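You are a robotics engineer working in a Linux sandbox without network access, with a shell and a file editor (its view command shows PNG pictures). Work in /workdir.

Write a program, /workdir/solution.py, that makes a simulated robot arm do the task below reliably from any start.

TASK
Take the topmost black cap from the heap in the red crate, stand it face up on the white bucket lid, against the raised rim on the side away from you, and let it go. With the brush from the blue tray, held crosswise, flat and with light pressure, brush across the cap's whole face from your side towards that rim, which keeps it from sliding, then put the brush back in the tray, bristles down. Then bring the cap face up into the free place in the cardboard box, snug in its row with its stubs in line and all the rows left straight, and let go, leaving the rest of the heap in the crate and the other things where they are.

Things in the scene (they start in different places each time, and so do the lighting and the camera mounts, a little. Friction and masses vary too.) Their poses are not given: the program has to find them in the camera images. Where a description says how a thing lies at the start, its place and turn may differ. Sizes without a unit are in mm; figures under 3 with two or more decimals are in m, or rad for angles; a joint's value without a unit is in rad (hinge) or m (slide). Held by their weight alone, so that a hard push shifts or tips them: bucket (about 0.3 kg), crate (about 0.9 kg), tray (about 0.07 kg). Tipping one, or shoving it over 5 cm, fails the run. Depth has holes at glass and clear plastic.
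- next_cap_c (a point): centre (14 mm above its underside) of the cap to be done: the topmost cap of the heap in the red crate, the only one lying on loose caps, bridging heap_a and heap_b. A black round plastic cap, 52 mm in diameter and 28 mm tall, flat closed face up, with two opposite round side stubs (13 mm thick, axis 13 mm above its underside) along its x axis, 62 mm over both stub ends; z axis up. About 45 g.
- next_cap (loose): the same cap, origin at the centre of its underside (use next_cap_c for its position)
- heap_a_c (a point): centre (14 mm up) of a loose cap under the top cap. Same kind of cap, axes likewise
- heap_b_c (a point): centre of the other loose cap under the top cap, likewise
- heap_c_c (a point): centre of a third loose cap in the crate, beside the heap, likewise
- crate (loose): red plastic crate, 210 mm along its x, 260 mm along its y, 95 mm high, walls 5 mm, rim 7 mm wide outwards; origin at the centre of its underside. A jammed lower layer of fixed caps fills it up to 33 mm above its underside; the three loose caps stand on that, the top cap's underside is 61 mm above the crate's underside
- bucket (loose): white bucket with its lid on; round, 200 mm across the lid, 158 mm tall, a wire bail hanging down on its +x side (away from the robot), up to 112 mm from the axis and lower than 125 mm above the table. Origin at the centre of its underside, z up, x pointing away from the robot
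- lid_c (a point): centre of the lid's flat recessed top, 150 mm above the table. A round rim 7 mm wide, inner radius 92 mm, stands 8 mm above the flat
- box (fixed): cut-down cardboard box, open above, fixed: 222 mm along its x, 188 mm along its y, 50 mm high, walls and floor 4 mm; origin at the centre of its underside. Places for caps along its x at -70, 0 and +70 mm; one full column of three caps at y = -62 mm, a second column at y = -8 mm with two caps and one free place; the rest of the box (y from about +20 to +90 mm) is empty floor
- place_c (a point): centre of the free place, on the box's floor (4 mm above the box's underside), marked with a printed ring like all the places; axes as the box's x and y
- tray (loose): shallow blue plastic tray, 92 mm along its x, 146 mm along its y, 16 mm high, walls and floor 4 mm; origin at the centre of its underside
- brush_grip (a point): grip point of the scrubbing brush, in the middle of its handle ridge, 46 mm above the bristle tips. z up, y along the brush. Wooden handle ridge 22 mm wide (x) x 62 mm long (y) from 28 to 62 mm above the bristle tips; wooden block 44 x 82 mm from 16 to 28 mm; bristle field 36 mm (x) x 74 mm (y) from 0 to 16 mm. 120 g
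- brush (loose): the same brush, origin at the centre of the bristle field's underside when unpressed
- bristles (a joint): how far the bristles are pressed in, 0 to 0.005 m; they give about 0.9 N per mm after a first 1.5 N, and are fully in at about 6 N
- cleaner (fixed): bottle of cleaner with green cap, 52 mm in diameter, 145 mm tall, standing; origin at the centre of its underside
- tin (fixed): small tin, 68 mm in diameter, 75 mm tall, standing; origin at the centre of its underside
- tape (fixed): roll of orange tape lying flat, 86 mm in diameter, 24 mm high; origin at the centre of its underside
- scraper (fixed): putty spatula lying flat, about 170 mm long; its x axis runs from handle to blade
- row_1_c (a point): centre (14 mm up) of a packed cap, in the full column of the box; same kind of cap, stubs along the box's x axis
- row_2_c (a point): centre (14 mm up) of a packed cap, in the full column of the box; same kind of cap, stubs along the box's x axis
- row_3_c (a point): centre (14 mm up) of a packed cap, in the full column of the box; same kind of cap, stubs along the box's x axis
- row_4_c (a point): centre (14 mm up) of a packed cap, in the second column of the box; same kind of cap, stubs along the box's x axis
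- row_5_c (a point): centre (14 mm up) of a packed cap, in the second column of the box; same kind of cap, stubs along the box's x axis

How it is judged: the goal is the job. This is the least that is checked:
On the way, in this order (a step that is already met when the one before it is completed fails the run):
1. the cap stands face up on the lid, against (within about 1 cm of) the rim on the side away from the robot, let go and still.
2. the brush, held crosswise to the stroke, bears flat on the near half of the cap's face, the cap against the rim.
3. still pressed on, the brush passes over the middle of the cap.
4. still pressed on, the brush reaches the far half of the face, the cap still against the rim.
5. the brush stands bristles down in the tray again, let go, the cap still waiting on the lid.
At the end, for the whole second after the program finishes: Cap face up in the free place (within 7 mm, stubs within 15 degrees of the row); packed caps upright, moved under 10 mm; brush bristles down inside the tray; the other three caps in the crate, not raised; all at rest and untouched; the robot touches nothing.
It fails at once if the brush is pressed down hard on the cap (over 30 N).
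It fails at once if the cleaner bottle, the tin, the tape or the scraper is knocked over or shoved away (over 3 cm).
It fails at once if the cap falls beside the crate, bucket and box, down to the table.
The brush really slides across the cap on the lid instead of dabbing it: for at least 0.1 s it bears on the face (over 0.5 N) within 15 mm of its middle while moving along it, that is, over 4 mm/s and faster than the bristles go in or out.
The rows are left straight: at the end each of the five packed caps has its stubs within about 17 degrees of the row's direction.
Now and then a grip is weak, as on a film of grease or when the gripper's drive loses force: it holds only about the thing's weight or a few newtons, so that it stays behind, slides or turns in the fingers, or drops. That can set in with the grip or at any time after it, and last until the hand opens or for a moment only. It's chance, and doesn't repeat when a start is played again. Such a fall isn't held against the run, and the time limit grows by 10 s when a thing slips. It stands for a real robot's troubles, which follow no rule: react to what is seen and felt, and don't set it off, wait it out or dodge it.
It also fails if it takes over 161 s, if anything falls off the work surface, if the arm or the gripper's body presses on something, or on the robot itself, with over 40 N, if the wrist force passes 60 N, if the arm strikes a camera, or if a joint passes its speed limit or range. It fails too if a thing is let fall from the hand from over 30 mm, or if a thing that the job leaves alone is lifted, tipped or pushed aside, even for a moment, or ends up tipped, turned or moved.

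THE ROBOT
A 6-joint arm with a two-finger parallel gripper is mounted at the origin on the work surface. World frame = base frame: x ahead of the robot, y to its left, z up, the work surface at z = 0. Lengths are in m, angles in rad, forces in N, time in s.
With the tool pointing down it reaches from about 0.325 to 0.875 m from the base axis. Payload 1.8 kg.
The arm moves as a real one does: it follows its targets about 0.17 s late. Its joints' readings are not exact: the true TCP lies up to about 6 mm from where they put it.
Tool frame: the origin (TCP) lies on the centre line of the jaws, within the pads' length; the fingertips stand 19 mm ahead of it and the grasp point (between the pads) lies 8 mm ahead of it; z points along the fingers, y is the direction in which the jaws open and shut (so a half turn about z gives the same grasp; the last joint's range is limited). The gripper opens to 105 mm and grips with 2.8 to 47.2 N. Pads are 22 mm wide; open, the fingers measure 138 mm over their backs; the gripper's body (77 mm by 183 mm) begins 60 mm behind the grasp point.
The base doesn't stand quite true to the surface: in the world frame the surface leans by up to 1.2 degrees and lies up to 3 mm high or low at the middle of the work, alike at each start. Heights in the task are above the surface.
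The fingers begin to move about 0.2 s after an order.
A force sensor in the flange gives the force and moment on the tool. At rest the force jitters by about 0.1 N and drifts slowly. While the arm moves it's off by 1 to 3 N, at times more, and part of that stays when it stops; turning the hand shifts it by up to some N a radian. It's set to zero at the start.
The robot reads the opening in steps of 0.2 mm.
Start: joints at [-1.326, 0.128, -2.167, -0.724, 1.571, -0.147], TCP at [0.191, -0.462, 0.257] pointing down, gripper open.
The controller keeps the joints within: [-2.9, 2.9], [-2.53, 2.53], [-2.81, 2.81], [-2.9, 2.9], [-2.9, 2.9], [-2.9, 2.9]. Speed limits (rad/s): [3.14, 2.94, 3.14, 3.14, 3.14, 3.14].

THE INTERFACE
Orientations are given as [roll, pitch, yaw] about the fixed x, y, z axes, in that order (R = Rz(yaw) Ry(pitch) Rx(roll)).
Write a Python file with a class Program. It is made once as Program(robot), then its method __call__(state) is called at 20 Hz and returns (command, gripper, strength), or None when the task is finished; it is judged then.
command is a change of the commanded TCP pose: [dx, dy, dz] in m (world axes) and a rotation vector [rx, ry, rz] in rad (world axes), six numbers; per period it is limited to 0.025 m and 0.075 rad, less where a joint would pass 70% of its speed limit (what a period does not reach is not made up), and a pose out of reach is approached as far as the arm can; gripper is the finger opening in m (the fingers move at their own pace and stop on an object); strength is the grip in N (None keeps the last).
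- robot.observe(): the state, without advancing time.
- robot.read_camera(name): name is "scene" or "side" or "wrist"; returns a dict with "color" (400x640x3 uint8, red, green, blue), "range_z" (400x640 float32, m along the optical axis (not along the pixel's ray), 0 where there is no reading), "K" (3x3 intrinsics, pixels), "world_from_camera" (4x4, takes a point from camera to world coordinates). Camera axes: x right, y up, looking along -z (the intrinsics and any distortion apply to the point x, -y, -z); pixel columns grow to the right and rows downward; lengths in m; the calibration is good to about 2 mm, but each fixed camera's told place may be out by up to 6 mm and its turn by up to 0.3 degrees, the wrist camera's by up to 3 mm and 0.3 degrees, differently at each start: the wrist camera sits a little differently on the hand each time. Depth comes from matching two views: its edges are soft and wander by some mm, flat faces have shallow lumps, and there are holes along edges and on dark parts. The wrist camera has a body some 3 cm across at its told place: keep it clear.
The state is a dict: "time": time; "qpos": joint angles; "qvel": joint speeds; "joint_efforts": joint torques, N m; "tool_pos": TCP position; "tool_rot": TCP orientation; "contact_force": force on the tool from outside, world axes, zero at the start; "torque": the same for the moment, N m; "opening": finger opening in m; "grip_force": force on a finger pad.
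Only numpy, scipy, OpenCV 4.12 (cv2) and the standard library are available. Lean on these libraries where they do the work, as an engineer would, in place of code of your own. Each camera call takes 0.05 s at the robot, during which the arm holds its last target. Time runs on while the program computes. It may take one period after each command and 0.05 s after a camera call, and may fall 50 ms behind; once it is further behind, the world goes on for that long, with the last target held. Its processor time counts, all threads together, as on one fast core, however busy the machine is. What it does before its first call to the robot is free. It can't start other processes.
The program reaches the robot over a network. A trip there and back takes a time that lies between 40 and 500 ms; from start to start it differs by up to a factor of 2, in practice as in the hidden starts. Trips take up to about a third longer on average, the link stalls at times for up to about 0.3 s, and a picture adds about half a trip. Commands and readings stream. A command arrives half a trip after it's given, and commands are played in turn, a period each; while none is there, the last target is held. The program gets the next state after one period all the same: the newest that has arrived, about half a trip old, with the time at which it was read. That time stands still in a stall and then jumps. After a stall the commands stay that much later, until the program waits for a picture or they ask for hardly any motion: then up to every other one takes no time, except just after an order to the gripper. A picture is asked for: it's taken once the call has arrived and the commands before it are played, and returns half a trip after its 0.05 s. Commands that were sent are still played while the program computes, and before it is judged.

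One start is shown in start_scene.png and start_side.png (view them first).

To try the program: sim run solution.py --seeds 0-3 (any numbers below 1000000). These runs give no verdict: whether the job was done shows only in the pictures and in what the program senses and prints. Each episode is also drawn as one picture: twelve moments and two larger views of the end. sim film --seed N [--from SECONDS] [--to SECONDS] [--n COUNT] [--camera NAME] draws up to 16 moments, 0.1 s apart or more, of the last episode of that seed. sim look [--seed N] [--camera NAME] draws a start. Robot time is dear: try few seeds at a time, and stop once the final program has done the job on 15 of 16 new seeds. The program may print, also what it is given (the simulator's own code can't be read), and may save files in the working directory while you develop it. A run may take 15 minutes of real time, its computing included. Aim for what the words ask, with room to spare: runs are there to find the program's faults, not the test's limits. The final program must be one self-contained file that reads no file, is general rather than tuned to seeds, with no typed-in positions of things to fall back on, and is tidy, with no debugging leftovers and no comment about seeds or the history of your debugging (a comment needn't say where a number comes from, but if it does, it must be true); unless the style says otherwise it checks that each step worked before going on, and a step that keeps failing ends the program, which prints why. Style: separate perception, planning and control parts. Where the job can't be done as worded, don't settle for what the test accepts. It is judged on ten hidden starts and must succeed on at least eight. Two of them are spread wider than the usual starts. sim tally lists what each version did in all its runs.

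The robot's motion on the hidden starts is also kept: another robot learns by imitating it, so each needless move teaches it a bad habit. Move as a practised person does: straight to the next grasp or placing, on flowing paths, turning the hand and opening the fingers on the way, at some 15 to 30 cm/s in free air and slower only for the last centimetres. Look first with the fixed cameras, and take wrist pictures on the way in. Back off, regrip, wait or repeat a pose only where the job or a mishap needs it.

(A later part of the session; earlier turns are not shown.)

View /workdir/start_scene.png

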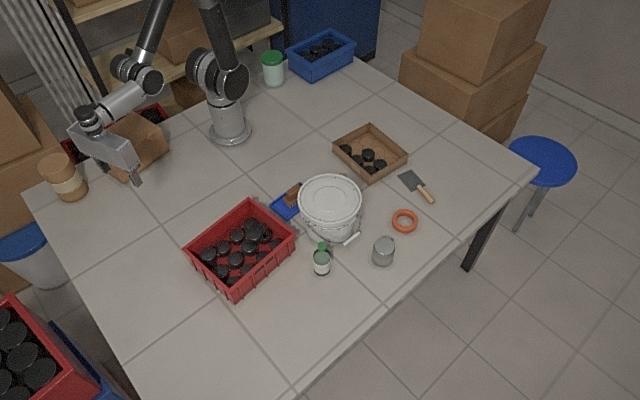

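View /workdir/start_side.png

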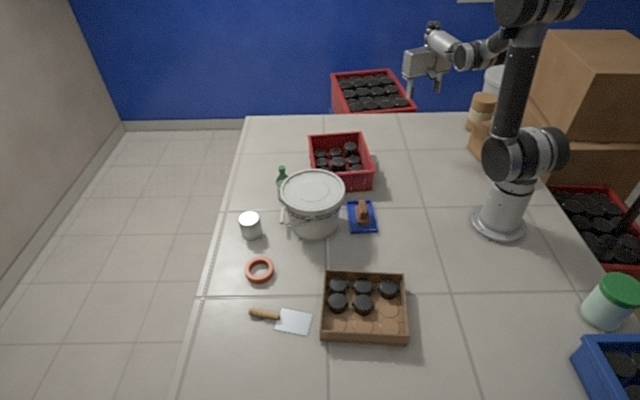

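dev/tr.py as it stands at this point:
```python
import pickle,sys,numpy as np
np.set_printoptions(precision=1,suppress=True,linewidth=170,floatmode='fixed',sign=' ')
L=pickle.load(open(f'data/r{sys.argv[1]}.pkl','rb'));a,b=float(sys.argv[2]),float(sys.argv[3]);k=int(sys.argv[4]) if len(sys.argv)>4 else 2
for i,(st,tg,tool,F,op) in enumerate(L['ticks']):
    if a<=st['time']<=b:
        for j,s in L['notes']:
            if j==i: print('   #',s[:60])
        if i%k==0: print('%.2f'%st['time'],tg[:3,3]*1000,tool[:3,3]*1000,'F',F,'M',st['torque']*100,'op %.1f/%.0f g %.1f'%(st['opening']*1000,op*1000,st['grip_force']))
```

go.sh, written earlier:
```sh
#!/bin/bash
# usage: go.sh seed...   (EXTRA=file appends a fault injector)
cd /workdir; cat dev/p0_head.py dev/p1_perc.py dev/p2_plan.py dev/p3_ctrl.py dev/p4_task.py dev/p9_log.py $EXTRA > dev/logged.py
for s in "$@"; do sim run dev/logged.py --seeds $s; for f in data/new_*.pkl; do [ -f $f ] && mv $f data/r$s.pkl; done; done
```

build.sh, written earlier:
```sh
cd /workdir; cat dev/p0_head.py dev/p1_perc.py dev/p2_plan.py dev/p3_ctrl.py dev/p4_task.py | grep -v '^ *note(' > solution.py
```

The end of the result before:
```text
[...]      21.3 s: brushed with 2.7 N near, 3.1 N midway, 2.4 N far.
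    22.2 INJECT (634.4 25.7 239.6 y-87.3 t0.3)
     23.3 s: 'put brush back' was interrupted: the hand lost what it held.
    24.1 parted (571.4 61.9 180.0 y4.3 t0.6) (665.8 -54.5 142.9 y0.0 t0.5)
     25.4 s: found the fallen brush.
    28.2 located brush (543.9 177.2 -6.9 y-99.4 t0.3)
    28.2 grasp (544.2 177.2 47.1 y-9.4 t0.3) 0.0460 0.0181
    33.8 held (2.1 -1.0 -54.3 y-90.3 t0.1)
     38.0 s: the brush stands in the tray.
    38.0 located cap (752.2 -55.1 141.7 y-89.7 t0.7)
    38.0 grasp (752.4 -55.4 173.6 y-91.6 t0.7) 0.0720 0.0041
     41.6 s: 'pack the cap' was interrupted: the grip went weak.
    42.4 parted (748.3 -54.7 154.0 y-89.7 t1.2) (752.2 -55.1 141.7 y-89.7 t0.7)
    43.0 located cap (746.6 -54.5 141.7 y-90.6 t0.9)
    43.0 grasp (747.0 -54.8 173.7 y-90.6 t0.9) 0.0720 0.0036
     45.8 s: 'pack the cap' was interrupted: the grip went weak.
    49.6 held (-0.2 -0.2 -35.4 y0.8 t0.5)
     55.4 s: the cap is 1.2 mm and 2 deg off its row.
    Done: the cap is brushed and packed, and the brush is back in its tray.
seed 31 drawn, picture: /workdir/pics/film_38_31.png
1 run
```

```bash
cd /workdir; python3 dev/tr.py 31 39.8 48 3 | cut -c1-120; cat > dev/i4.py <<'E'
_b=Job.put_brush_back;_n=[0]
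def put_brush_back(self):
    a=self.arm
    if not _n[0]:
        _n[0]=1
        x,y=self.tray[0,3]-.06,self.tray[1,3]+.14
        up=a.target.copy();up[:2,3]=x,y
        yield from a.follow(self.carry_path(self.brush,up))
        t=at_height(up,.1)@pose(roll=-.9)
        yield from a.follow([Waypoint(t,FAST)])
        yield from a.pause(.5)
        a.opening=.05
        yield from a.pause(.8)
        a.opening=0
        yield from a.pause(2)
    yield from _b(self)
Job.put_brush_back=put_brush_back
E
EXTRA=dev/i4.py dev/go.sh 31
```

```text
39.98 [752.4 -55.4 176.1] [752.7 -55.8 225.4] F [-0.2 -1.1  0.7] M [ 1.6  1.1 -1.9] op 72.0/72 g 0.0
40.13 [752.4 -55.4 173.6] [752.4 -56.3 221.6] F [ 0.7 -0.9  0.8] M [ 1.1  0.4 -0.7] op 72.0/0 g 0.0
40.27 [752.4 -55.4 173.6] [755.1 -57.2 212.7] F [ 0.5 -2.0  1.0] M [-1.3 -3.4 -1.5] op 72.0/0 g 0.0
40.42 [752.4 -55.4 173.6] [753.2 -56.6 191.3] F [ 0.7 -2.0  0.9] M [ 1.2  1.5 -1.4] op 72.0/0 g 0.0
40.58 [752.4 -55.4 173.6] [752.5 -56.2 178.6] F [ 0.3 -0.8 -0.9] M [ 1.0  0.6 -0.6] op 72.0/0 g 0.0
40.74 [752.4 -55.4 173.6] [752.6 -56.1 175.0] F [ 0.2 -1.0 -0.2] M [-0.4  1.4 -1.2] op 72.0/0 g 0.0
40.89 [752.4 -55.4 173.6] [752.7 -56.0 175.1] F [ 0.5 -0.9 -0.3] M [ 0.4  0.3 -2.1] op 54.3/0 g 0.0
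41.01 [752.4 -55.4 179.7] [752.7 -56.0 175.1] F [-0.1 -0.8  0.6] M [-0.4  9.2 -1.4] op 51.5/0 g 20.0
41.15 [752.3 -55.1 194.2] [752.7 -56.1 175.1] F [ 0.1 -1.2  0.6] M [  0.5  10.6   0.3] op 51.5/0 g 20.0
41.33 [749.4 -48.2 206.5] [752.7 -56.0 175.1] F [-0.0 -1.4  1.1] M [-0.4  5.8 -1.3] op 51.5/0 g 20.0
41.48 [742.1 -30.0 215.0] [752.7 -56.1 175.1] F [ 0.7 -1.3  1.4] M [-2.1  1.4  0.2] op 51.5/0 g 20.0
41.64 [734.9 -12.2 217.8] [752.2 -56.0 174.6] F [ 0.9 -0.8  0.8] M [-0.5 -8.4 -0.9] op 51.9/0 g 2.6
41.79 [734.9 -12.2 217.8] [748.6 -55.4 180.3] F [ 0.1 -1.1 -2.0] M [-1.5  1.4 -1.2] op 51.9/0 g 2.5
41.93 [734.9 -12.2 217.8] [749.3 -55.8 200.2] F [ 0.9 -2.6 -0.1] M [-8.4  1.5 -3.4] op 17.5/0 g 0.0
42.08 [734.9 -12.2 217.8] [748.2 -43.3 217.2] F [ 1.1 -1.3  0.6] M [-2.2 -2.3 -1.3] op 0.8/0 g 0.0
42.24 [734.9 -12.2 217.8] [739.5 -21.2 222.4] F [-0.2 -0.2  0.1] M [ 4.8  4.3  0.2] op 0.4/0 g 0.0
   # 42.4 parted (748.3 -54.7 154.0 y-89.7 t1.2) (752.2 -55.1 141
42.38 [734.9 -12.2 218.4] [736.1 -14.8 220.7] F [-0.2 -0.5 -0.6] M [ 2.4  2.7 -0.2] op 0.4/0 g 0.0
42.53 [736.9 -17.3 222.4] [734.7 -13.6 219.0] F [ 0.3 -0.9  0.3] M [-0.6  0.5 -0.1] op 0.4/0 g 0.0
42.68 [743.7 -34.1 224.5] [735.0 -13.2 219.1] F [ 0.0 -0.4 -0.1] M [-0.9  0.9 -0.7] op 0.4/72 g 0.0
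42.83 [750.0 -49.8 224.9] [735.0 -13.0 219.1] F [ 0.4 -0.8  0.5] M [-0.4  0.0 -1.3] op 0.4/72 g 0.0
42.98 [752.2 -55.1 224.9] [735.0 -12.8 219.1] F [ 0.6 -0.8  0.1] M [ 0.9 -0.1 -1.3] op 0.4/72 g 0.0
   # 43.0 located cap (746.6 -54.5 141.7 y-90.6 t0.9)
   # 43.0 grasp (747.0 -54.8 173.7 y-90.6 t0.9) 0.0720 0.0036
44.01 [751.2 -55.1 223.0] [752.3 -55.4 225.9] F [ 0.1 -0.4 -0.4] M [ 0.6  0.1 -0.1] op 72.0/72 g 0.0
44.16 [748.7 -54.9 217.7] [752.3 -55.4 225.9] F [ 0.1 -0.7 -0.5] M [ 0.3  1.1 -0.0] op 72.0/72 g 0.0
44.30 [747.1 -54.8 209.2] [752.3 -55.4 225.9] F [ 0.0 -0.5 -0.4] M [ 1.8 -0.7  0.1] op 72.0/72 g 0.0
44.42 [747.0 -54.8 192.0] [752.3 -55.4 225.9] F [ 0.2 -0.9 -0.1] M [-0.8  1.6 -0.4] op 72.0/72 g 0.0
44.60 [747.0 -54.8 179.3] [752.3 -55.9 225.9] F [ 0.2 -1.2  0.1] M [ 1.0  1.5 -0.3] op 72.0/72 g 0.0
44.75 [747.0 -54.8 173.7] [751.7 -57.3 223.8] F [ 0.4 -1.6  0.9] M [-1.1 -0.9 -0.1] op 72.0/72 g 0.0
44.85 [747.0 -54.8 173.7] [749.8 -57.1 218.3] F [-0.3 -1.0  0.2] M [-0.0  1.5 -0.9] op 72.0/0 g 0.0
45.06 [747.0 -54.8 173.7] [748.0 -56.1 196.6] F [ 0.5 -0.4  0.1] M [ 0.7  0.1 -1.3] op 72.0/0 g 0.0
45.21 [747.0 -54.8 173.7] [746.9 -55.6 180.5] F [ 0.1 -0.4  0.1] M [ 0.1 -0.2 -1.4] op 72.0/0 g 0.0
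45.36 [747.0 -54.8 173.7] [747.0 -55.5 174.9] F [ 0.3 -1.2 -0.4] M [-1.6  0.6 -1.0] op 72.0/0 g 0.0
45.50 [747.0 -54.8 173.7] [747.3 -55.5 174.9] F [ 0.6 -0.9  0.0] M [-1.1 -0.7 -1.2] op 64.3/0 g 0.0
45.64 [747.0 -54.8 176.4] [747.3 -55.4 174.9] F [ 0.3 -0.9  0.3] M [-0.1  4.6 -1.7] op 51.5/0 g 20.0
45.80 [747.0 -54.8 184.4] [747.3 -55.4 174.9] F [ 0.8 -0.9  0.1] M [-0.4 -4.8 -1.2] op 51.9/0 g 2.4
45.96 [747.0 -54.8 184.4] [747.2 -55.4 174.8] F [ 0.8 -0.8  0.3] M [-0.4 -4.6 -2.8] op 51.9/0 g 1.7
46.11 [747.0 -54.8 184.4] [747.2 -55.4 174.8] F [ 0.5 -0.9  0.6] M [-0.2 -4.6 -0.1] op 51.9/0 g 1.7
46.26 [747.0 -54.8 184.4] [747.2 -55.4 174.8] F [ 0.6 -1.0  0.7] M [-0.7 -5.6 -2.0] op 51.9/0 g 1.7
46.40 [747.0 -54.8 184.4] [744.7 -55.0 175.4] F [ 0.4 -0.7 -0.2] M [-0.3 -2.1  0.4] op 51.9/0 g 1.7
46.53 [747.0 -54.8 187.1] [745.2 -55.0 180.3] F [ 0.7 -0.8 -0.3] M [ 0.2  0.3 -1.5] op 51.5/0 g 20.0
46.65 [747.0 -54.8 199.4] [746.3 -55.3 183.2] F [-0.0 -0.6 -0.5] M [ 0.4 -0.6 -1.1] op 51.5/0 g 20.0
46.85 [744.8 -49.2 208.9] [746.8 -55.4 184.3] F [ 0.2 -0.5 -0.7] M [-0.2 -0.2 -1.3] op 51.5/0 g 20.0
46.99 [738.1 -32.3 215.4] [747.0 -55.5 184.8] F [ 0.3 -0.9 -0.7] M [-1.5  0.2 -0.4] op 51.5/0 g 20.0
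47.15 [727.7  -5.7 218.1] [746.7 -55.4 186.8] F [-0.2 -1.8 -0.6] M [-0.8  0.7 -0.9] op 51.5/0 g 20.0
47.30 [ 716.1   23.9  218.3] [746.9 -55.7 197.1] F [ 0.1 -0.9 -0.1] M [-1.3 -0.5 -0.1] op 51.5/0 g 20.0
47.45 [ 704.4   53.6  218.3] [745.9 -55.7 208.6] F [ 0.1 -2.2 -0.5] M [-5.8  0.9 -1.4] op 51.5/0 g 20.0
47.60 [ 692.7   83.3  218.3] [743.9 -44.5 218.6] F [ 1.7 -2.5 -0.1] M [-4.9 -3.1 -0.5] op 51.5/0 g 20.0
47.74 [ 681.0  113.1  218.3] [733.6 -21.4 220.0] F [-0.7 -0.7 -0.9] M [-1.3  1.0 -0.1] op 51.5/0 g 20.0
47.88 [ 669.3  142.9  218.3] [ 723.9    3.9  221.4] F [ 0.5 -1.0 -0.5] M [ 0.9 -0.9 -0.2] op 51.5/0 g 20.0
seed 31: ran (72.41 s, 2.47 s of it while the program computed)
  peaks (forces smoothed over 0.04 s; joint_speed as a share of its limit): {'wrist_N': 2.62, 'joint_speed': 0.49}
  printed:
    3.0 located cap (441.5 -268.2 53.4 y-52.1 t0.8)
    3.0 grasp (441.9 -268.4 85.4 y-52.1 t0.8) 0.0720 0.0136
      6.0 s: 'stand cap on lid' was interrupted: the grip went weak.
    8.9 held (-0.7 -0.2 -37.7 y-0.0 t0.6)
    13.1 located brush (530.6 84.2 -2.7 y4.4 t0.4)
    13.1 grasp (530.7 83.9 51.3 y-85.6 t0.4) 0.0460 0.0233
    18.1 held (1.7 1.2 -54.8 y90.2 t0.6)
     18.1 s: the cap stands 1.0 mm from the rim.
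     22.3 s: brushed with 2.5 N near, 2.9 N midway, 2.8 N far.
     28.1 s: 'put brush back' was interrupted: the hand lost what it held.
    28.1 parted (427.3 224.7 65.7 y0.3 t51.9) (665.8 -54.5 142.8 y0.0 t0.4)
     30.4 s: found the fallen brush.
    32.6 located brush (457.2 169.0 39.6 y15.1 t105.7)
     32.6 s: the brush lies at 106 deg and is to be laid on the lid for a new grip.
    32.6 righting (465.2 139.6 42.7 y103.9 t45.7) 0.0440 (667.6 -51.0 148.7 y0.0 t8.3) (667.8 -43.9 178.5 y90.4 t51.7)
    47.3 located brush (669.4 -51.8 142.7 y178.7 t0.4)
    47.3 grasp (669.7 -51.8 196.7 y88.7 t0.4) 0.0460 0.0203
    53.4 held (0.3 0.2 -56.2 y90.4 t0.5)
     57.8 s: the brush stands in the tray.
    57.8 located cap (753.8 -54.9 141.6 y-87.2 t0.3)
    57.8 grasp (753.9 -54.8 173.6 y92.8 t0.3) 0.0720 0.0043
    63.9 held (1.5 -0.5 -33.3 y178.2 t0.3)
     69.7 s: the cap is 1.3 mm and 2 deg off its row.
    Done: the cap is brushed and packed, and the brush is back in its tray.
seed 31 drawn, picture: /workdir/pics/film_39_31.png
1 run
```

```bash
cd /workdir; bash dev/build.sh; awk 'length>100{print FNR": "length}' solution.py; python3 -m pyflakes solution.py; md5sum solution.py; sim run solution.py --seeds 100-103
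```

```text
8a0248b6554b1f9308efc50eca7388fe  solution.py
seed 100: ran (45.87 s, 1.53 s of it while the program computed)
  peaks (forces smoothed over 0.04 s; joint_speed as a share of its limit): {'wrist_N': 7.26, 'joint_speed': 0.31}
  printed:
     19.1 s: the cap stands 1.7 mm from the rim.
     23.6 s: brushed with 2.6 N near, 3.0 N midway, 2.7 N far.
     30.4 s: the brush stands in the tray.
     43.3 s: the cap is 0.7 mm and 1 deg off its row.
    Done: the cap is brushed and packed, and the brush is back in its tray.
seed 101: ran (42.82 s, 1.79 s of it while the program computed)
  peaks (forces smoothed over 0.04 s; joint_speed as a share of its limit): {'wrist_N': 9.18, 'joint_speed': 0.36}
  printed:
     17.7 s: the cap stands 1.2 mm from the rim.
     21.7 s: brushed with 2.0 N near, 2.5 N midway, 2.4 N far.
     28.2 s: the brush stands in the tray.
     40.6 s: the cap is 1.5 mm and 3 deg off its row.
    Done: the cap is brushed and packed, and the brush is back in its tray.
seed 102: ran (45.6 s, 1.29 s of it while the program computed)
  peaks (forces smoothed over 0.04 s; joint_speed as a share of its limit): {'wrist_N': 9.24, 'joint_speed': 0.42}
  printed:
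     19.5 s: the cap stands 1.0 mm from the rim.
     24.1 s: brushed with 2.3 N near, 2.8 N midway, 2.5 N far.
     30.7 s: the brush stands in the tray.
     43.0 s: the cap is 3.4 mm and 1 deg off its row.
    Done: the cap is brushed and packed, and the brush is back in its tray.
seed 103: ran (47.92 s, 1.84 s of it while the program computed)
  peaks (forces smoothed over 0.04 s; joint_speed as a share of its limit): {'wrist_N': 9.37, 'joint_speed': 0.35}
  printed:
     18.5 s: the cap stands 1.4 mm from the rim.
     23.0 s: brushed with 2.3 N near, 2.9 N midway, 2.6 N far.
     29.6 s: the brush stands in the tray.
     33.0 s: 'pack the cap' was interrupted: the grip went weak.
     45.4 s: the cap is 2.8 mm and 6 deg off its row.
    Done: the cap is brushed and packed, and the brush is back in its tray.
seed 100 drawn, picture: /workdir/pics/film_43_100.png
seed 101 drawn, picture: /workdir/pics/film_43_101.png
seed 102 drawn, picture: /workdir/pics/film_43_102.png
seed 103 drawn, picture: /workdir/pics/film_43_103.png
4 run
```

```bash
cd /workdir; cat > dev/ends.py <<'E'
import sys,glob,cv2,numpy as np
ims=[cv2.imread(sorted(glob.glob(f'/workdir/pics/film_*_{s}.png'),key=lambda n:int(n.split('_')[1]))[-1]) for s in sys.argv[1:]]
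ims=[i[675:] for i in ims]
cv2.imwrite('/workdir/pics/a.png',np.vstack(ims))
E
python3 dev/ends.py 100 101 102 103
```

View /workdir/pics/a.png

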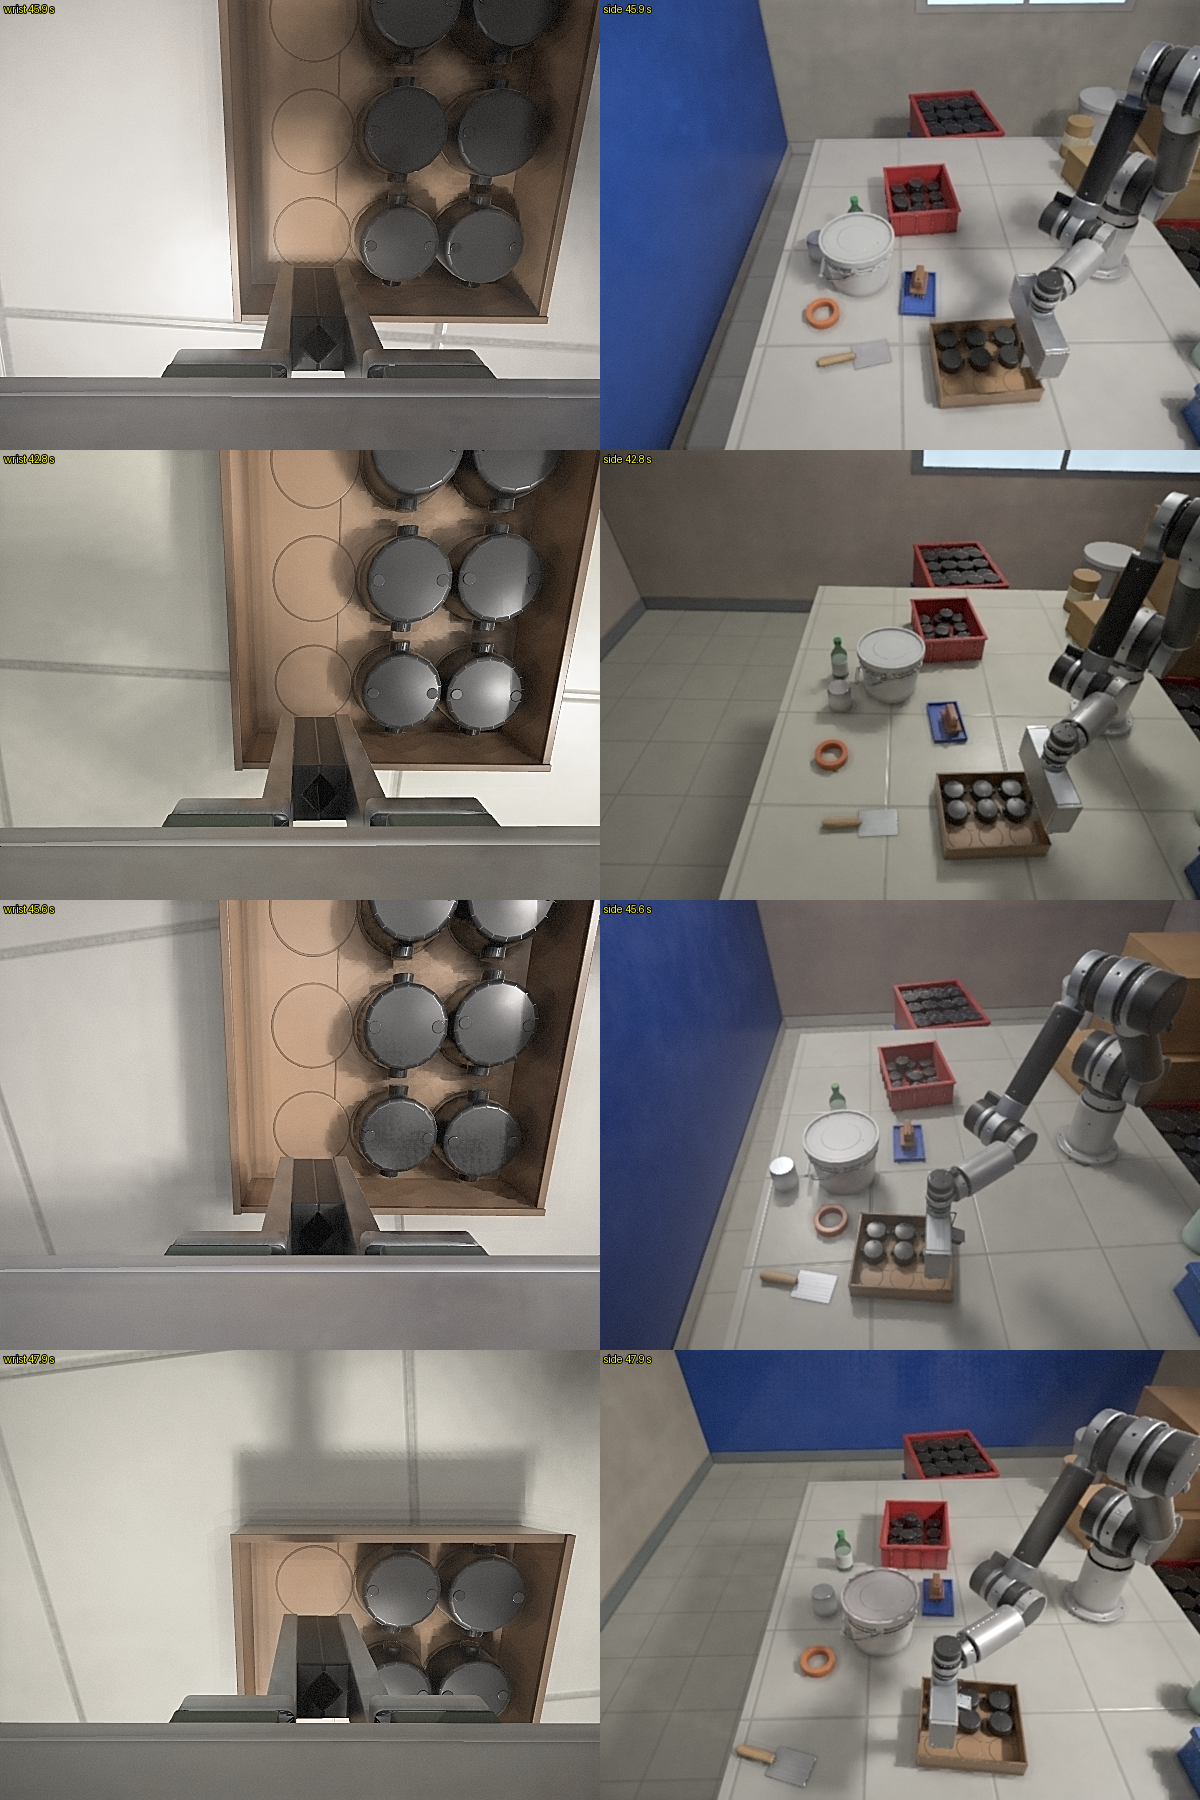

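```bash
cd /workdir; sim run solution.py --seeds 104-107; python3 dev/ends.py 104 105 106 107
```

View /workdir/pics/a.png

```text
seed 104: ran (46.21 s, 1.18 s of it while the program computed)
  peaks (forces smoothed over 0.04 s; joint_speed as a share of its limit): {'wrist_N': 7.01, 'joint_speed': 0.37}
  printed:
     19.3 s: the cap stands 1.2 mm from the rim.
     23.8 s: brushed with 2.4 N near, 2.8 N midway, 2.6 N far.
     30.9 s: the brush stands in the tray.
     43.6 s: the cap is 2.0 mm and 2 deg off its row.
    Done: the cap is brushed and packed, and the brush is back in its tray.
seed 105: ran (46.03 s, 1.46 s of it while the program computed)
  peaks (forces smoothed over 0.04 s; joint_speed as a share of its limit): {'wrist_N': 9.02, 'joint_speed': 0.41}
  printed:
     19.6 s: the cap stands 1.5 mm from the rim.
     24.2 s: brushed with 2.1 N near, 2.5 N midway, 2.5 N far.
     31.0 s: the brush stands in the tray.
     43.4 s: the cap is 3.0 mm and 8 deg off its row.
    Done: the cap is brushed and packed, and the brush is back in its tray.
seed 106: ran (46.76 s, 1.27 s of it while the program computed)
  peaks (forces smoothed over 0.04 s; joint_speed as a share of its limit): {'wrist_N': 7.78, 'joint_speed': 0.42}
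  printed:
     19.8 s: the cap stands 0.6 mm from the rim.
     24.4 s: brushed with 2.5 N near, 3.0 N midway, 2.6 N far.
     31.2 s: the brush stands in the tray.
     44.1 s: the cap is 1.8 mm and 8 deg off its row.
    Done: the cap is brushed and packed, and the brush is back in its tray.
seed 107: ran (50.12 s, 1.23 s of it while the program computed)
  peaks (forces smoothed over 0.04 s; joint_speed as a share of its limit): {'wrist_N': 7.06, 'joint_speed': 0.37}
  printed:
     19.4 s: the cap stands 1.8 mm from the rim.
     23.9 s: brushed with 2.3 N near, 2.6 N midway, 2.6 N far.
     31.0 s: the brush stands in the tray.
     34.8 s: 'pack the cap' was interrupted: the grip went weak.
     47.5 s: the cap is 1.5 mm and 3 deg off its row.
    Done: the cap is brushed and packed, and the brush is back in its tray.
seed 104 drawn, picture: /workdir/pics/film_47_104.png
seed 105 drawn, picture: /workdir/pics/film_47_105.png
seed 106 drawn, picture: /workdir/pics/film_47_106.png
seed 107 drawn, picture: /workdir/pics/film_47_107.png
4 run
```

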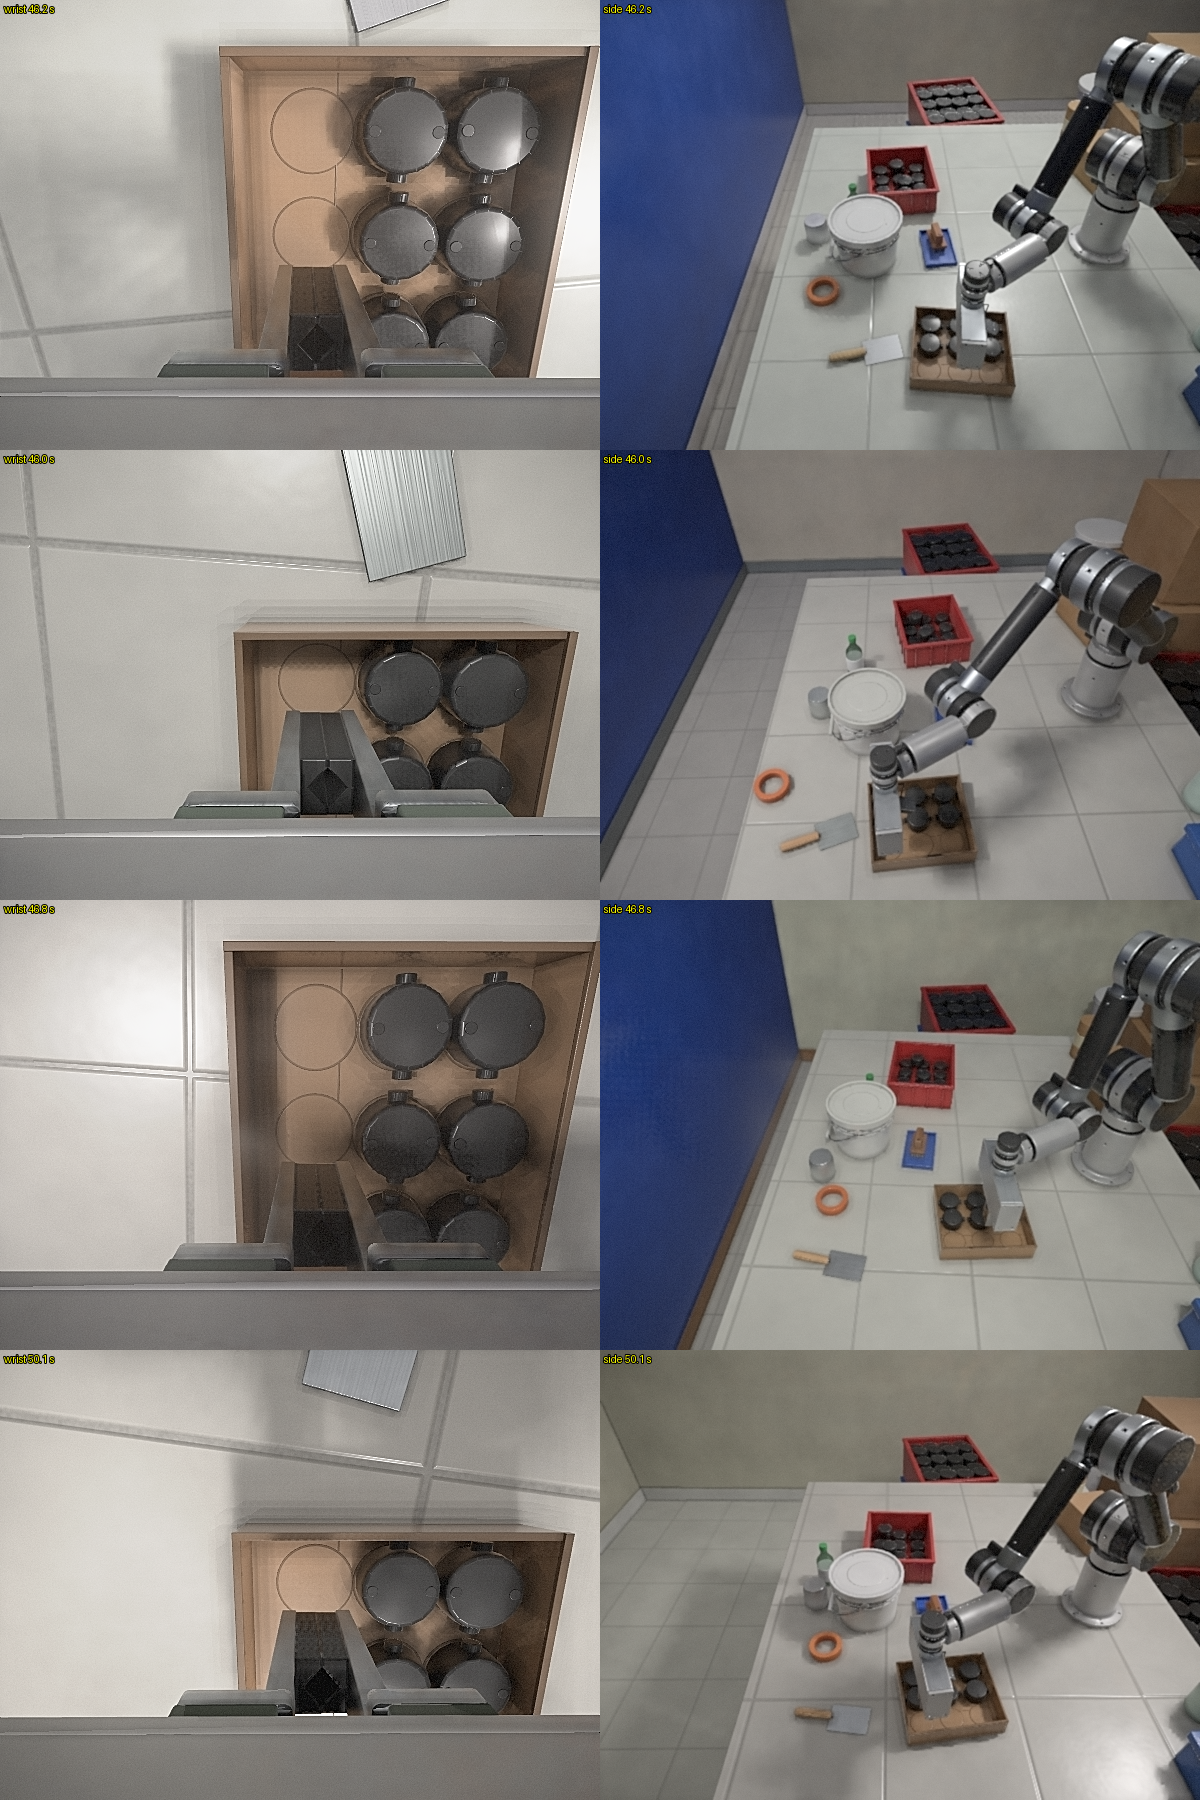

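```bash
cd /workdir; sim run solution.py --seeds 108-111; python3 dev/ends.py 108 109 110 111
```

View /workdir/pics/a.png

```text
seed 108: ran (45.35 s, 1.34 s of it while the program computed)
  peaks (forces smoothed over 0.04 s; joint_speed as a share of its limit): {'wrist_N': 4.27, 'joint_speed': 0.36}
  printed:
     19.1 s: the cap stands 0.6 mm from the rim.
     23.5 s: brushed with 2.6 N near, 2.9 N midway, 2.8 N far.
     30.2 s: the brush stands in the tray.
     42.8 s: the cap is 1.2 mm and 1 deg off its row.
    Done: the cap is brushed and packed, and the brush is back in its tray.
seed 109: ran (44.63 s, 1.56 s of it while the program computed)
  peaks (forces smoothed over 0.04 s; joint_speed as a share of its limit): {'wrist_N': 3.99, 'joint_speed': 0.42}
  printed:
     19.3 s: the cap stands 1.8 mm from the rim.
     23.4 s: brushed with 2.6 N near, 3.0 N midway, 2.6 N far.
     30.3 s: the brush stands in the tray.
     42.3 s: the cap is 2.4 mm and 6 deg off its row.
    Done: the cap is brushed and packed, and the brush is back in its tray.
seed 110: ran (45.39 s, 1.37 s of it while the program computed)
  peaks (forces smoothed over 0.04 s; joint_speed as a share of its limit): {'wrist_N': 8.64, 'joint_speed': 0.37}
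  printed:
     18.7 s: the cap stands 1.7 mm from the rim.
     23.2 s: brushed with 2.5 N near, 3.0 N midway, 2.9 N far.
     29.9 s: the brush stands in the tray.
     42.9 s: the cap is 0.9 mm and 0 deg off its row.
    Done: the cap is brushed and packed, and the brush is back in its tray.
seed 111: ran (45.31 s, 1.1 s of it while the program computed)
  peaks (forces smoothed over 0.04 s; joint_speed as a share of its limit): {'wrist_N': 2.16, 'joint_speed': 0.42}
  printed:
     19.1 s: the cap stands 2.0 mm from the rim.
     23.6 s: brushed with 2.2 N near, 2.8 N midway, 2.6 N far.
     30.5 s: the brush stands in the tray.
     42.7 s: the cap is 1.4 mm and 3 deg off its row.
    Done: the cap is brushed and packed, and the brush is back in its tray.
seed 108 drawn, picture: /workdir/pics/film_51_108.png
seed 109 drawn, picture: /workdir/pics/film_51_109.png
seed 110 drawn, picture: /workdir/pics/film_51_110.png
seed 111 drawn, picture: /workdir/pics/film_51_111.png
4 run
```

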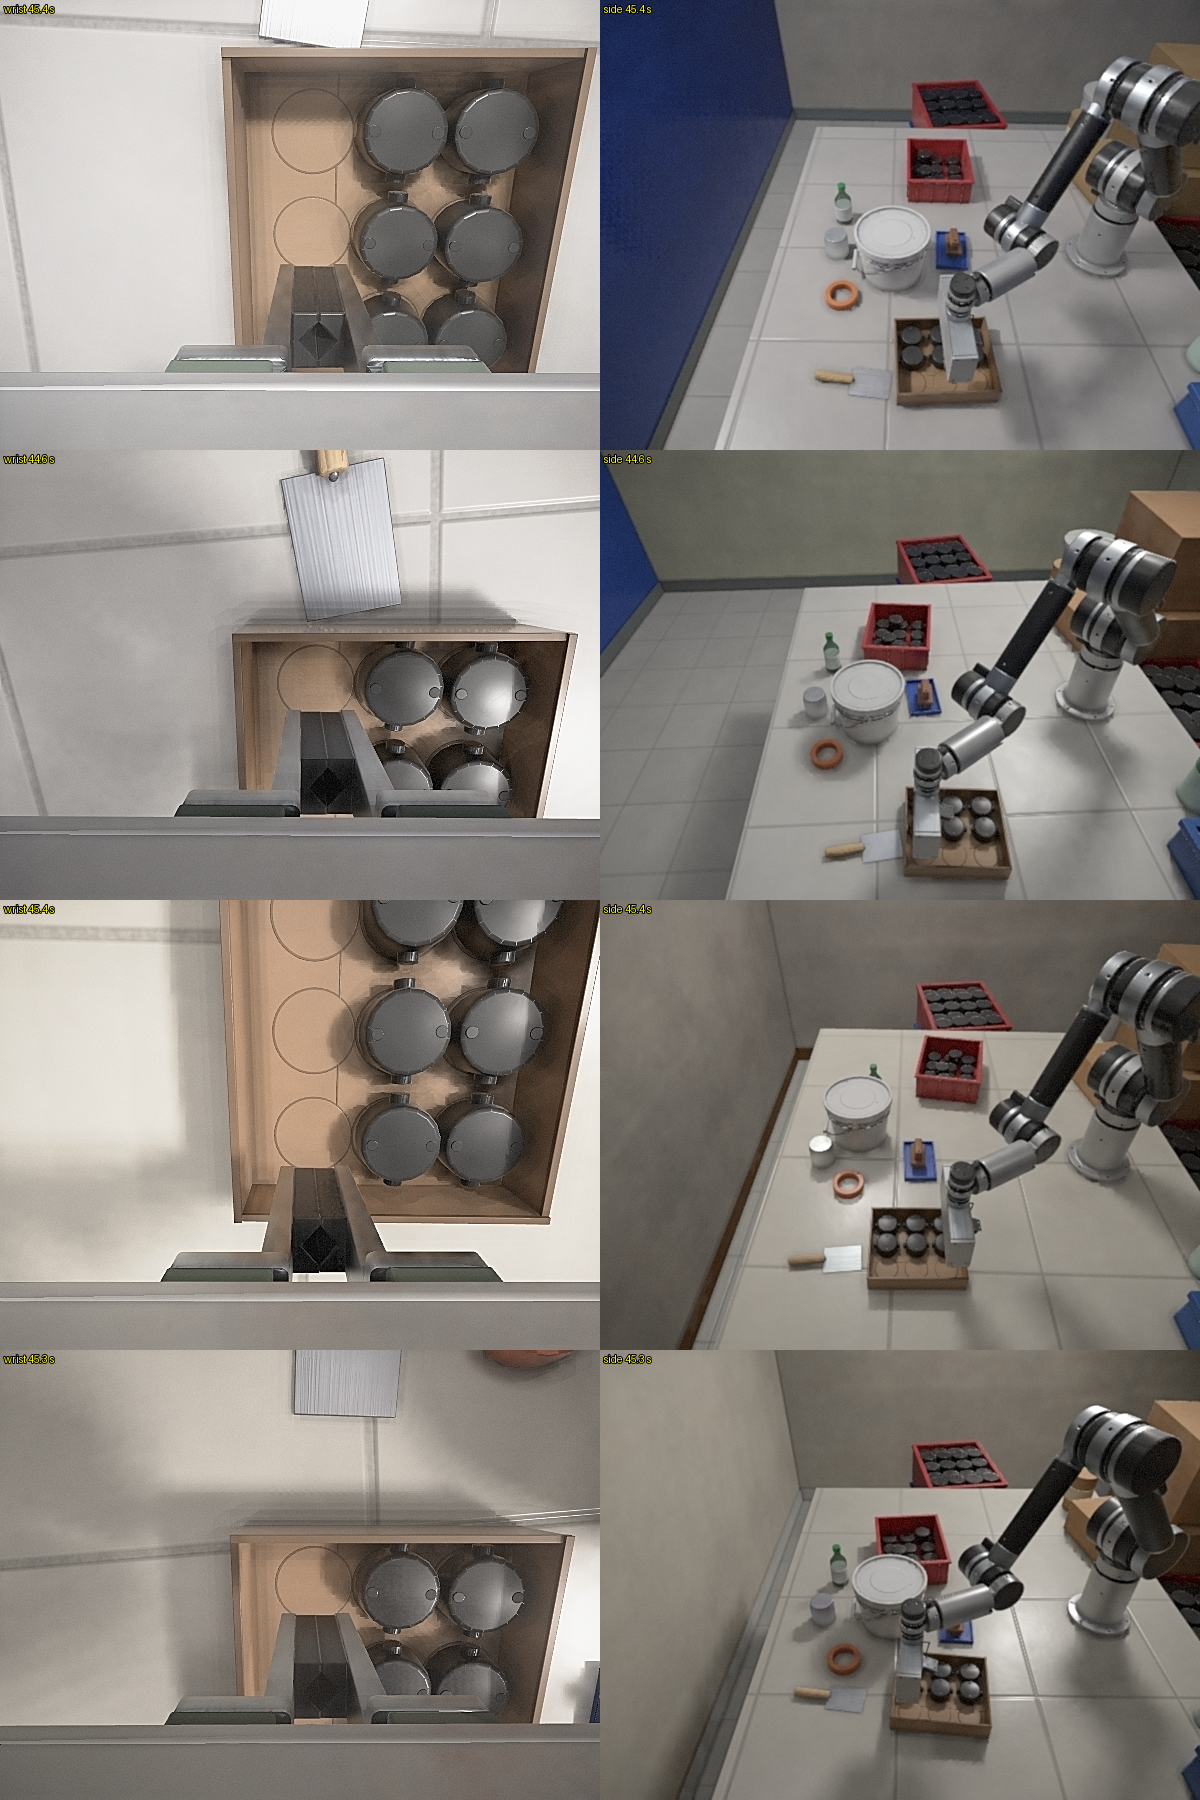

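```bash
cd /workdir; sim run solution.py --seeds 112-115; python3 dev/ends.py 112 113 114 115; md5sum solution.py; sim tally | tail -30
```

View /workdir/pics/a.png

```text
seed 112: ran (45.23 s, 1.15 s of it while the program computed)
  peaks (forces smoothed over 0.04 s; joint_speed as a share of its limit): {'wrist_N': 8.29, 'joint_speed': 0.33}
  printed:
     18.5 s: the cap stands 0.9 mm from the rim.
     23.1 s: brushed with 2.9 N near, 2.8 N midway, 2.8 N far.
     30.0 s: the brush stands in the tray.
     42.7 s: the cap is 0.4 mm and 1 deg off its row.
    Done: the cap is brushed and packed, and the brush is back in its tray.
seed 113: ran (42.87 s, 0.94 s of it while the program computed)
  peaks (forces smoothed over 0.04 s; joint_speed as a share of its limit): {'wrist_N': 4.96, 'joint_speed': 0.43}
  printed:
     18.1 s: the cap stands 1.2 mm from the rim.
     22.1 s: brushed with 2.4 N near, 2.8 N midway, 2.8 N far.
     29.1 s: the brush stands in the tray.
     40.7 s: the cap is 1.2 mm and 1 deg off its row.
    Done: the cap is brushed and packed, and the brush is back in its tray.
seed 114: ran (41.53 s, 0.96 s of it while the program computed)
  peaks (forces smoothed over 0.04 s; joint_speed as a share of its limit): {'wrist_N': 7.6, 'joint_speed': 0.35}
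  printed:
     16.7 s: the cap stands 1.8 mm from the rim.
     20.8 s: brushed with 2.3 N near, 2.5 N midway, 2.6 N far.
     27.4 s: the brush stands in the tray.
     39.3 s: the cap is 2.6 mm and 6 deg off its row.
    Done: the cap is brushed and packed, and the brush is back in its tray.
seed 115: ran (50.44 s, 1.48 s of it while the program computed)
  peaks (forces smoothed over 0.04 s; joint_speed as a share of its limit): {'wrist_N': 9.02, 'joint_speed': 0.32}
  printed:
     18.6 s: the cap stands 1.2 mm from the rim.
     23.0 s: brushed with 2.3 N near, 2.5 N midway, 2.4 N far.
     29.9 s: the brush stands in the tray.
     33.7 s: 'pack the cap' was interrupted: the grip went weak.
     35.5 s: 'pack the cap' was interrupted: the hand lost what it held.
     47.9 s: the cap is 3.1 mm and 3 deg off its row.
    Done: the cap is brushed and packed, and the brush is back in its tray.
seed 112 drawn, picture: /workdir/pics/film_55_112.png
seed 113 drawn, picture: /workdir/pics/film_55_113.png
seed 114 drawn, picture: /workdir/pics/film_55_114.png
seed 115 drawn, picture: /workdir/pics/film_55_115.png
4 run
8a0248b6554b1f9308efc50eca7388fe  solution.py
versions 1-6: 21 runs
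version 7, dev/logged.py: 1 runs, on seeds 1; peak wrist force 10 N, highest fall 0 mm, largest shift of a thing to be left alone 0 mm
version 8, dev/logged.py: 1 runs, on seeds 3; peak wrist force 11 N, highest fall 0 mm, largest shift of a thing to be left alone 0 mm
version 9, dev/logged.py: 4 runs, on seeds 2,4,6,9; peak wrist force 13 N, highest fall 0 mm, largest shift of a thing to be left alone 0 mm
version 10, dev/logged.py: 1 runs, on seeds 11; peak wrist force 9 N, highest fall 158 mm, largest shift of a thing to be left alone 0 mm
version 11, dev/logged.py: 1 runs, on seeds 7; peak wrist force 10 N, highest fall 143 mm, largest shift of a thing to be left alone 4 mm
version 12, dev/logged.py: 1 runs, on seeds 7; peak wrist force 10 N, highest fall 73 mm, largest shift of a thing to be left alone 0 mm
version 13, dev/logged.py: 4 runs, on seeds 20-23; peak wrist force 26 N, highest fall 0 mm, largest shift of a thing to be left alone 1 mm
version 14, dev/logged.py: 2 runs, on seeds 21,23; peak wrist force 10 N, highest fall 0 mm, largest shift of a thing to be left alone 0 mm
version 15, dev/logged.py: 1 runs, on seeds 30; peak wrist force 10 N, highest fall 106 mm, largest shift of a thing to be left alone 0 mm
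version 16, dev/logged.py: 1 runs, on seeds 31; peak wrist force 10 N, highest fall 83 mm, largest shift of a thing to be left alone 0 mm
version 17, dev/logged.py: 1 runs, on seeds 31; peak wrist force 3 N, highest fall 6 mm, largest shift of a thing to be left alone 0 mm
version 18, solution.py as it stands: 16 runs, on seeds 100-115; peak wrist force 9 N, highest fall 0 mm, largest shift of a thing to be left alone 0 mm
```

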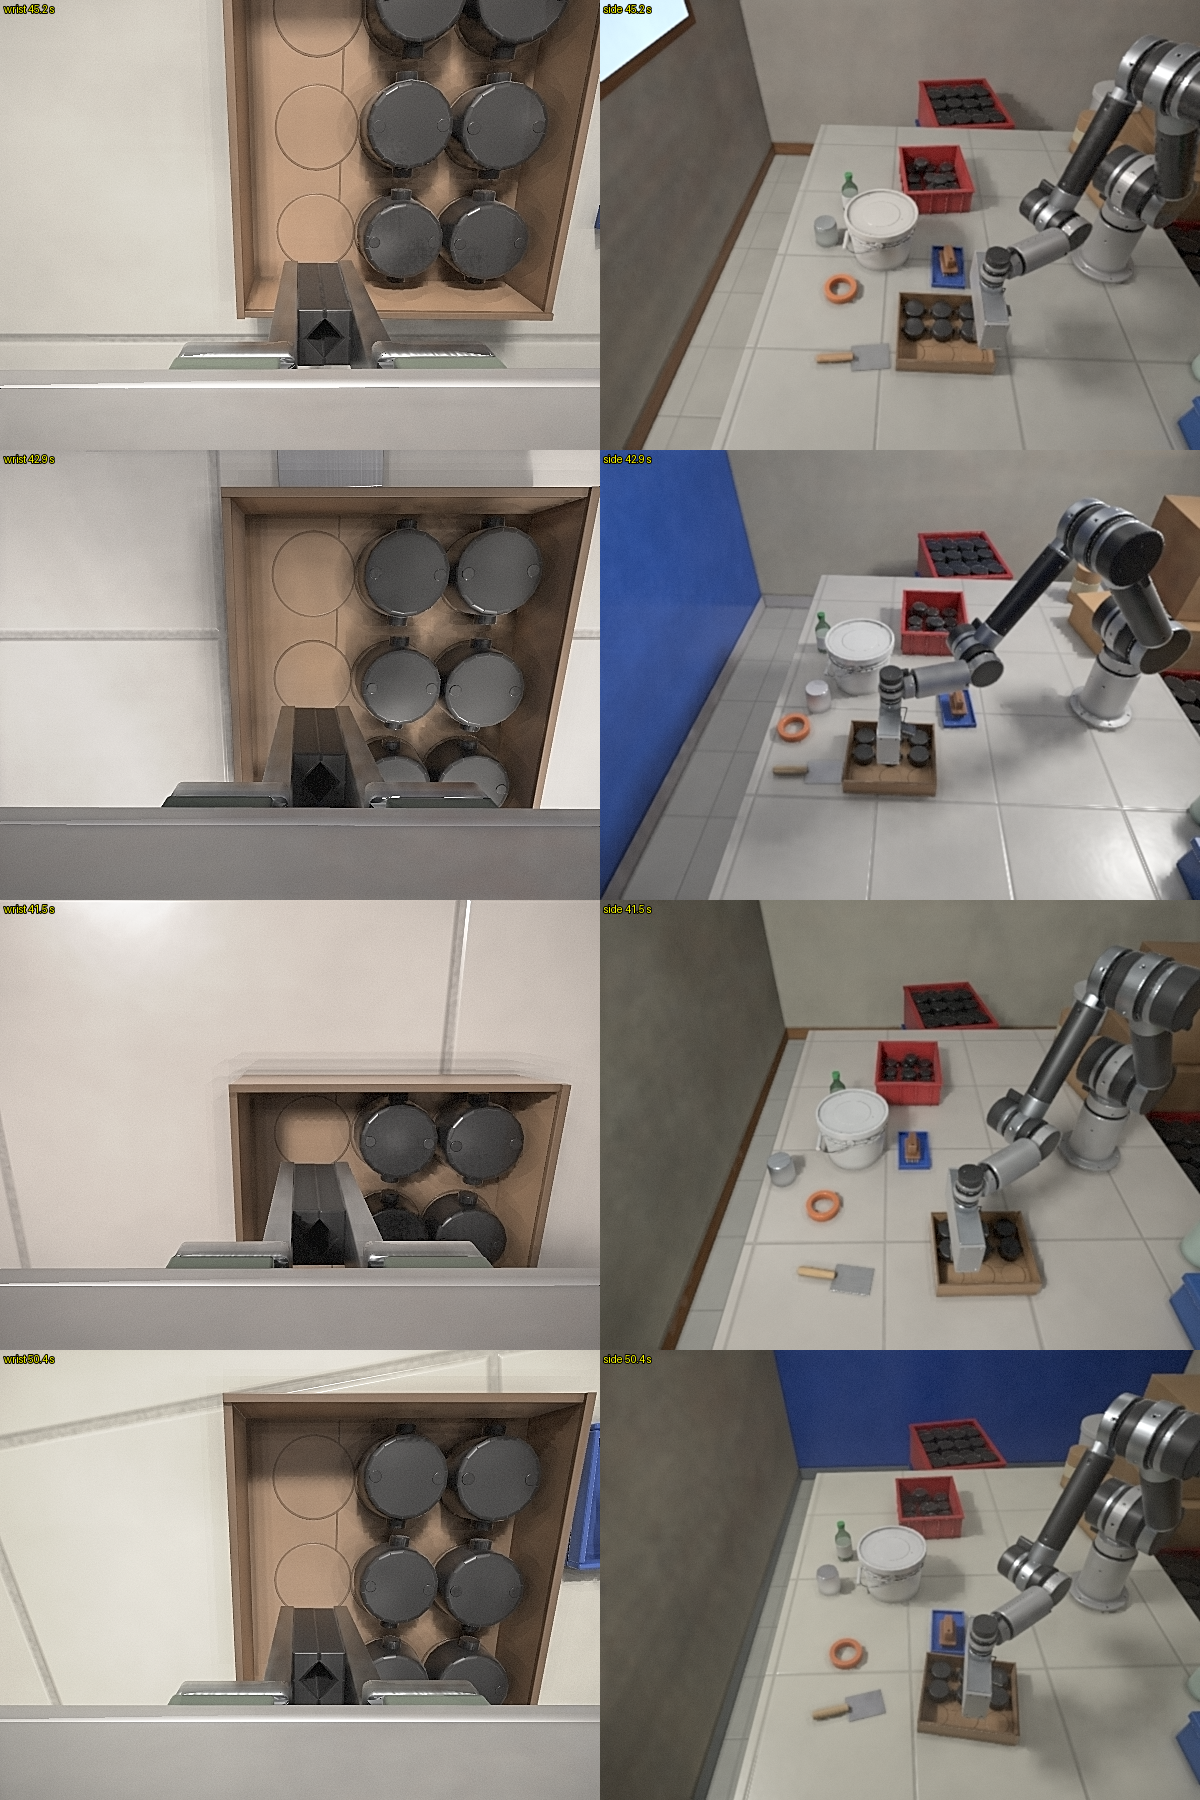

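```bash
cd /workdir; sim film --seed 115 --from 32.5 --to 40 --n 12 --camera wrist | tee /tmp/o; cp $(grep -o '/workdir[^ ]*png' /tmp/o | tail -1) pics/a.png; grep -nE 'note\(|seed|open\(|pickle' solution.py; wc -l solution.py
```

View /workdir/pics/a.png

```text
picture: /workdir/pics/part_1_115.png
1628 solution.py
```

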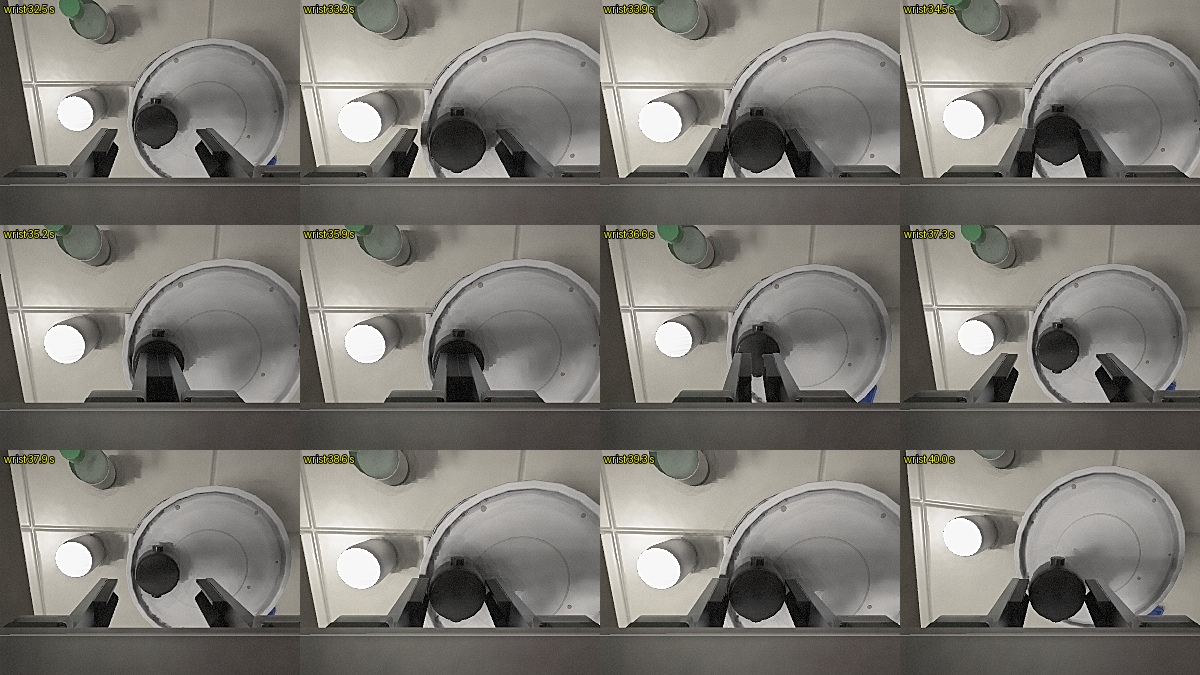

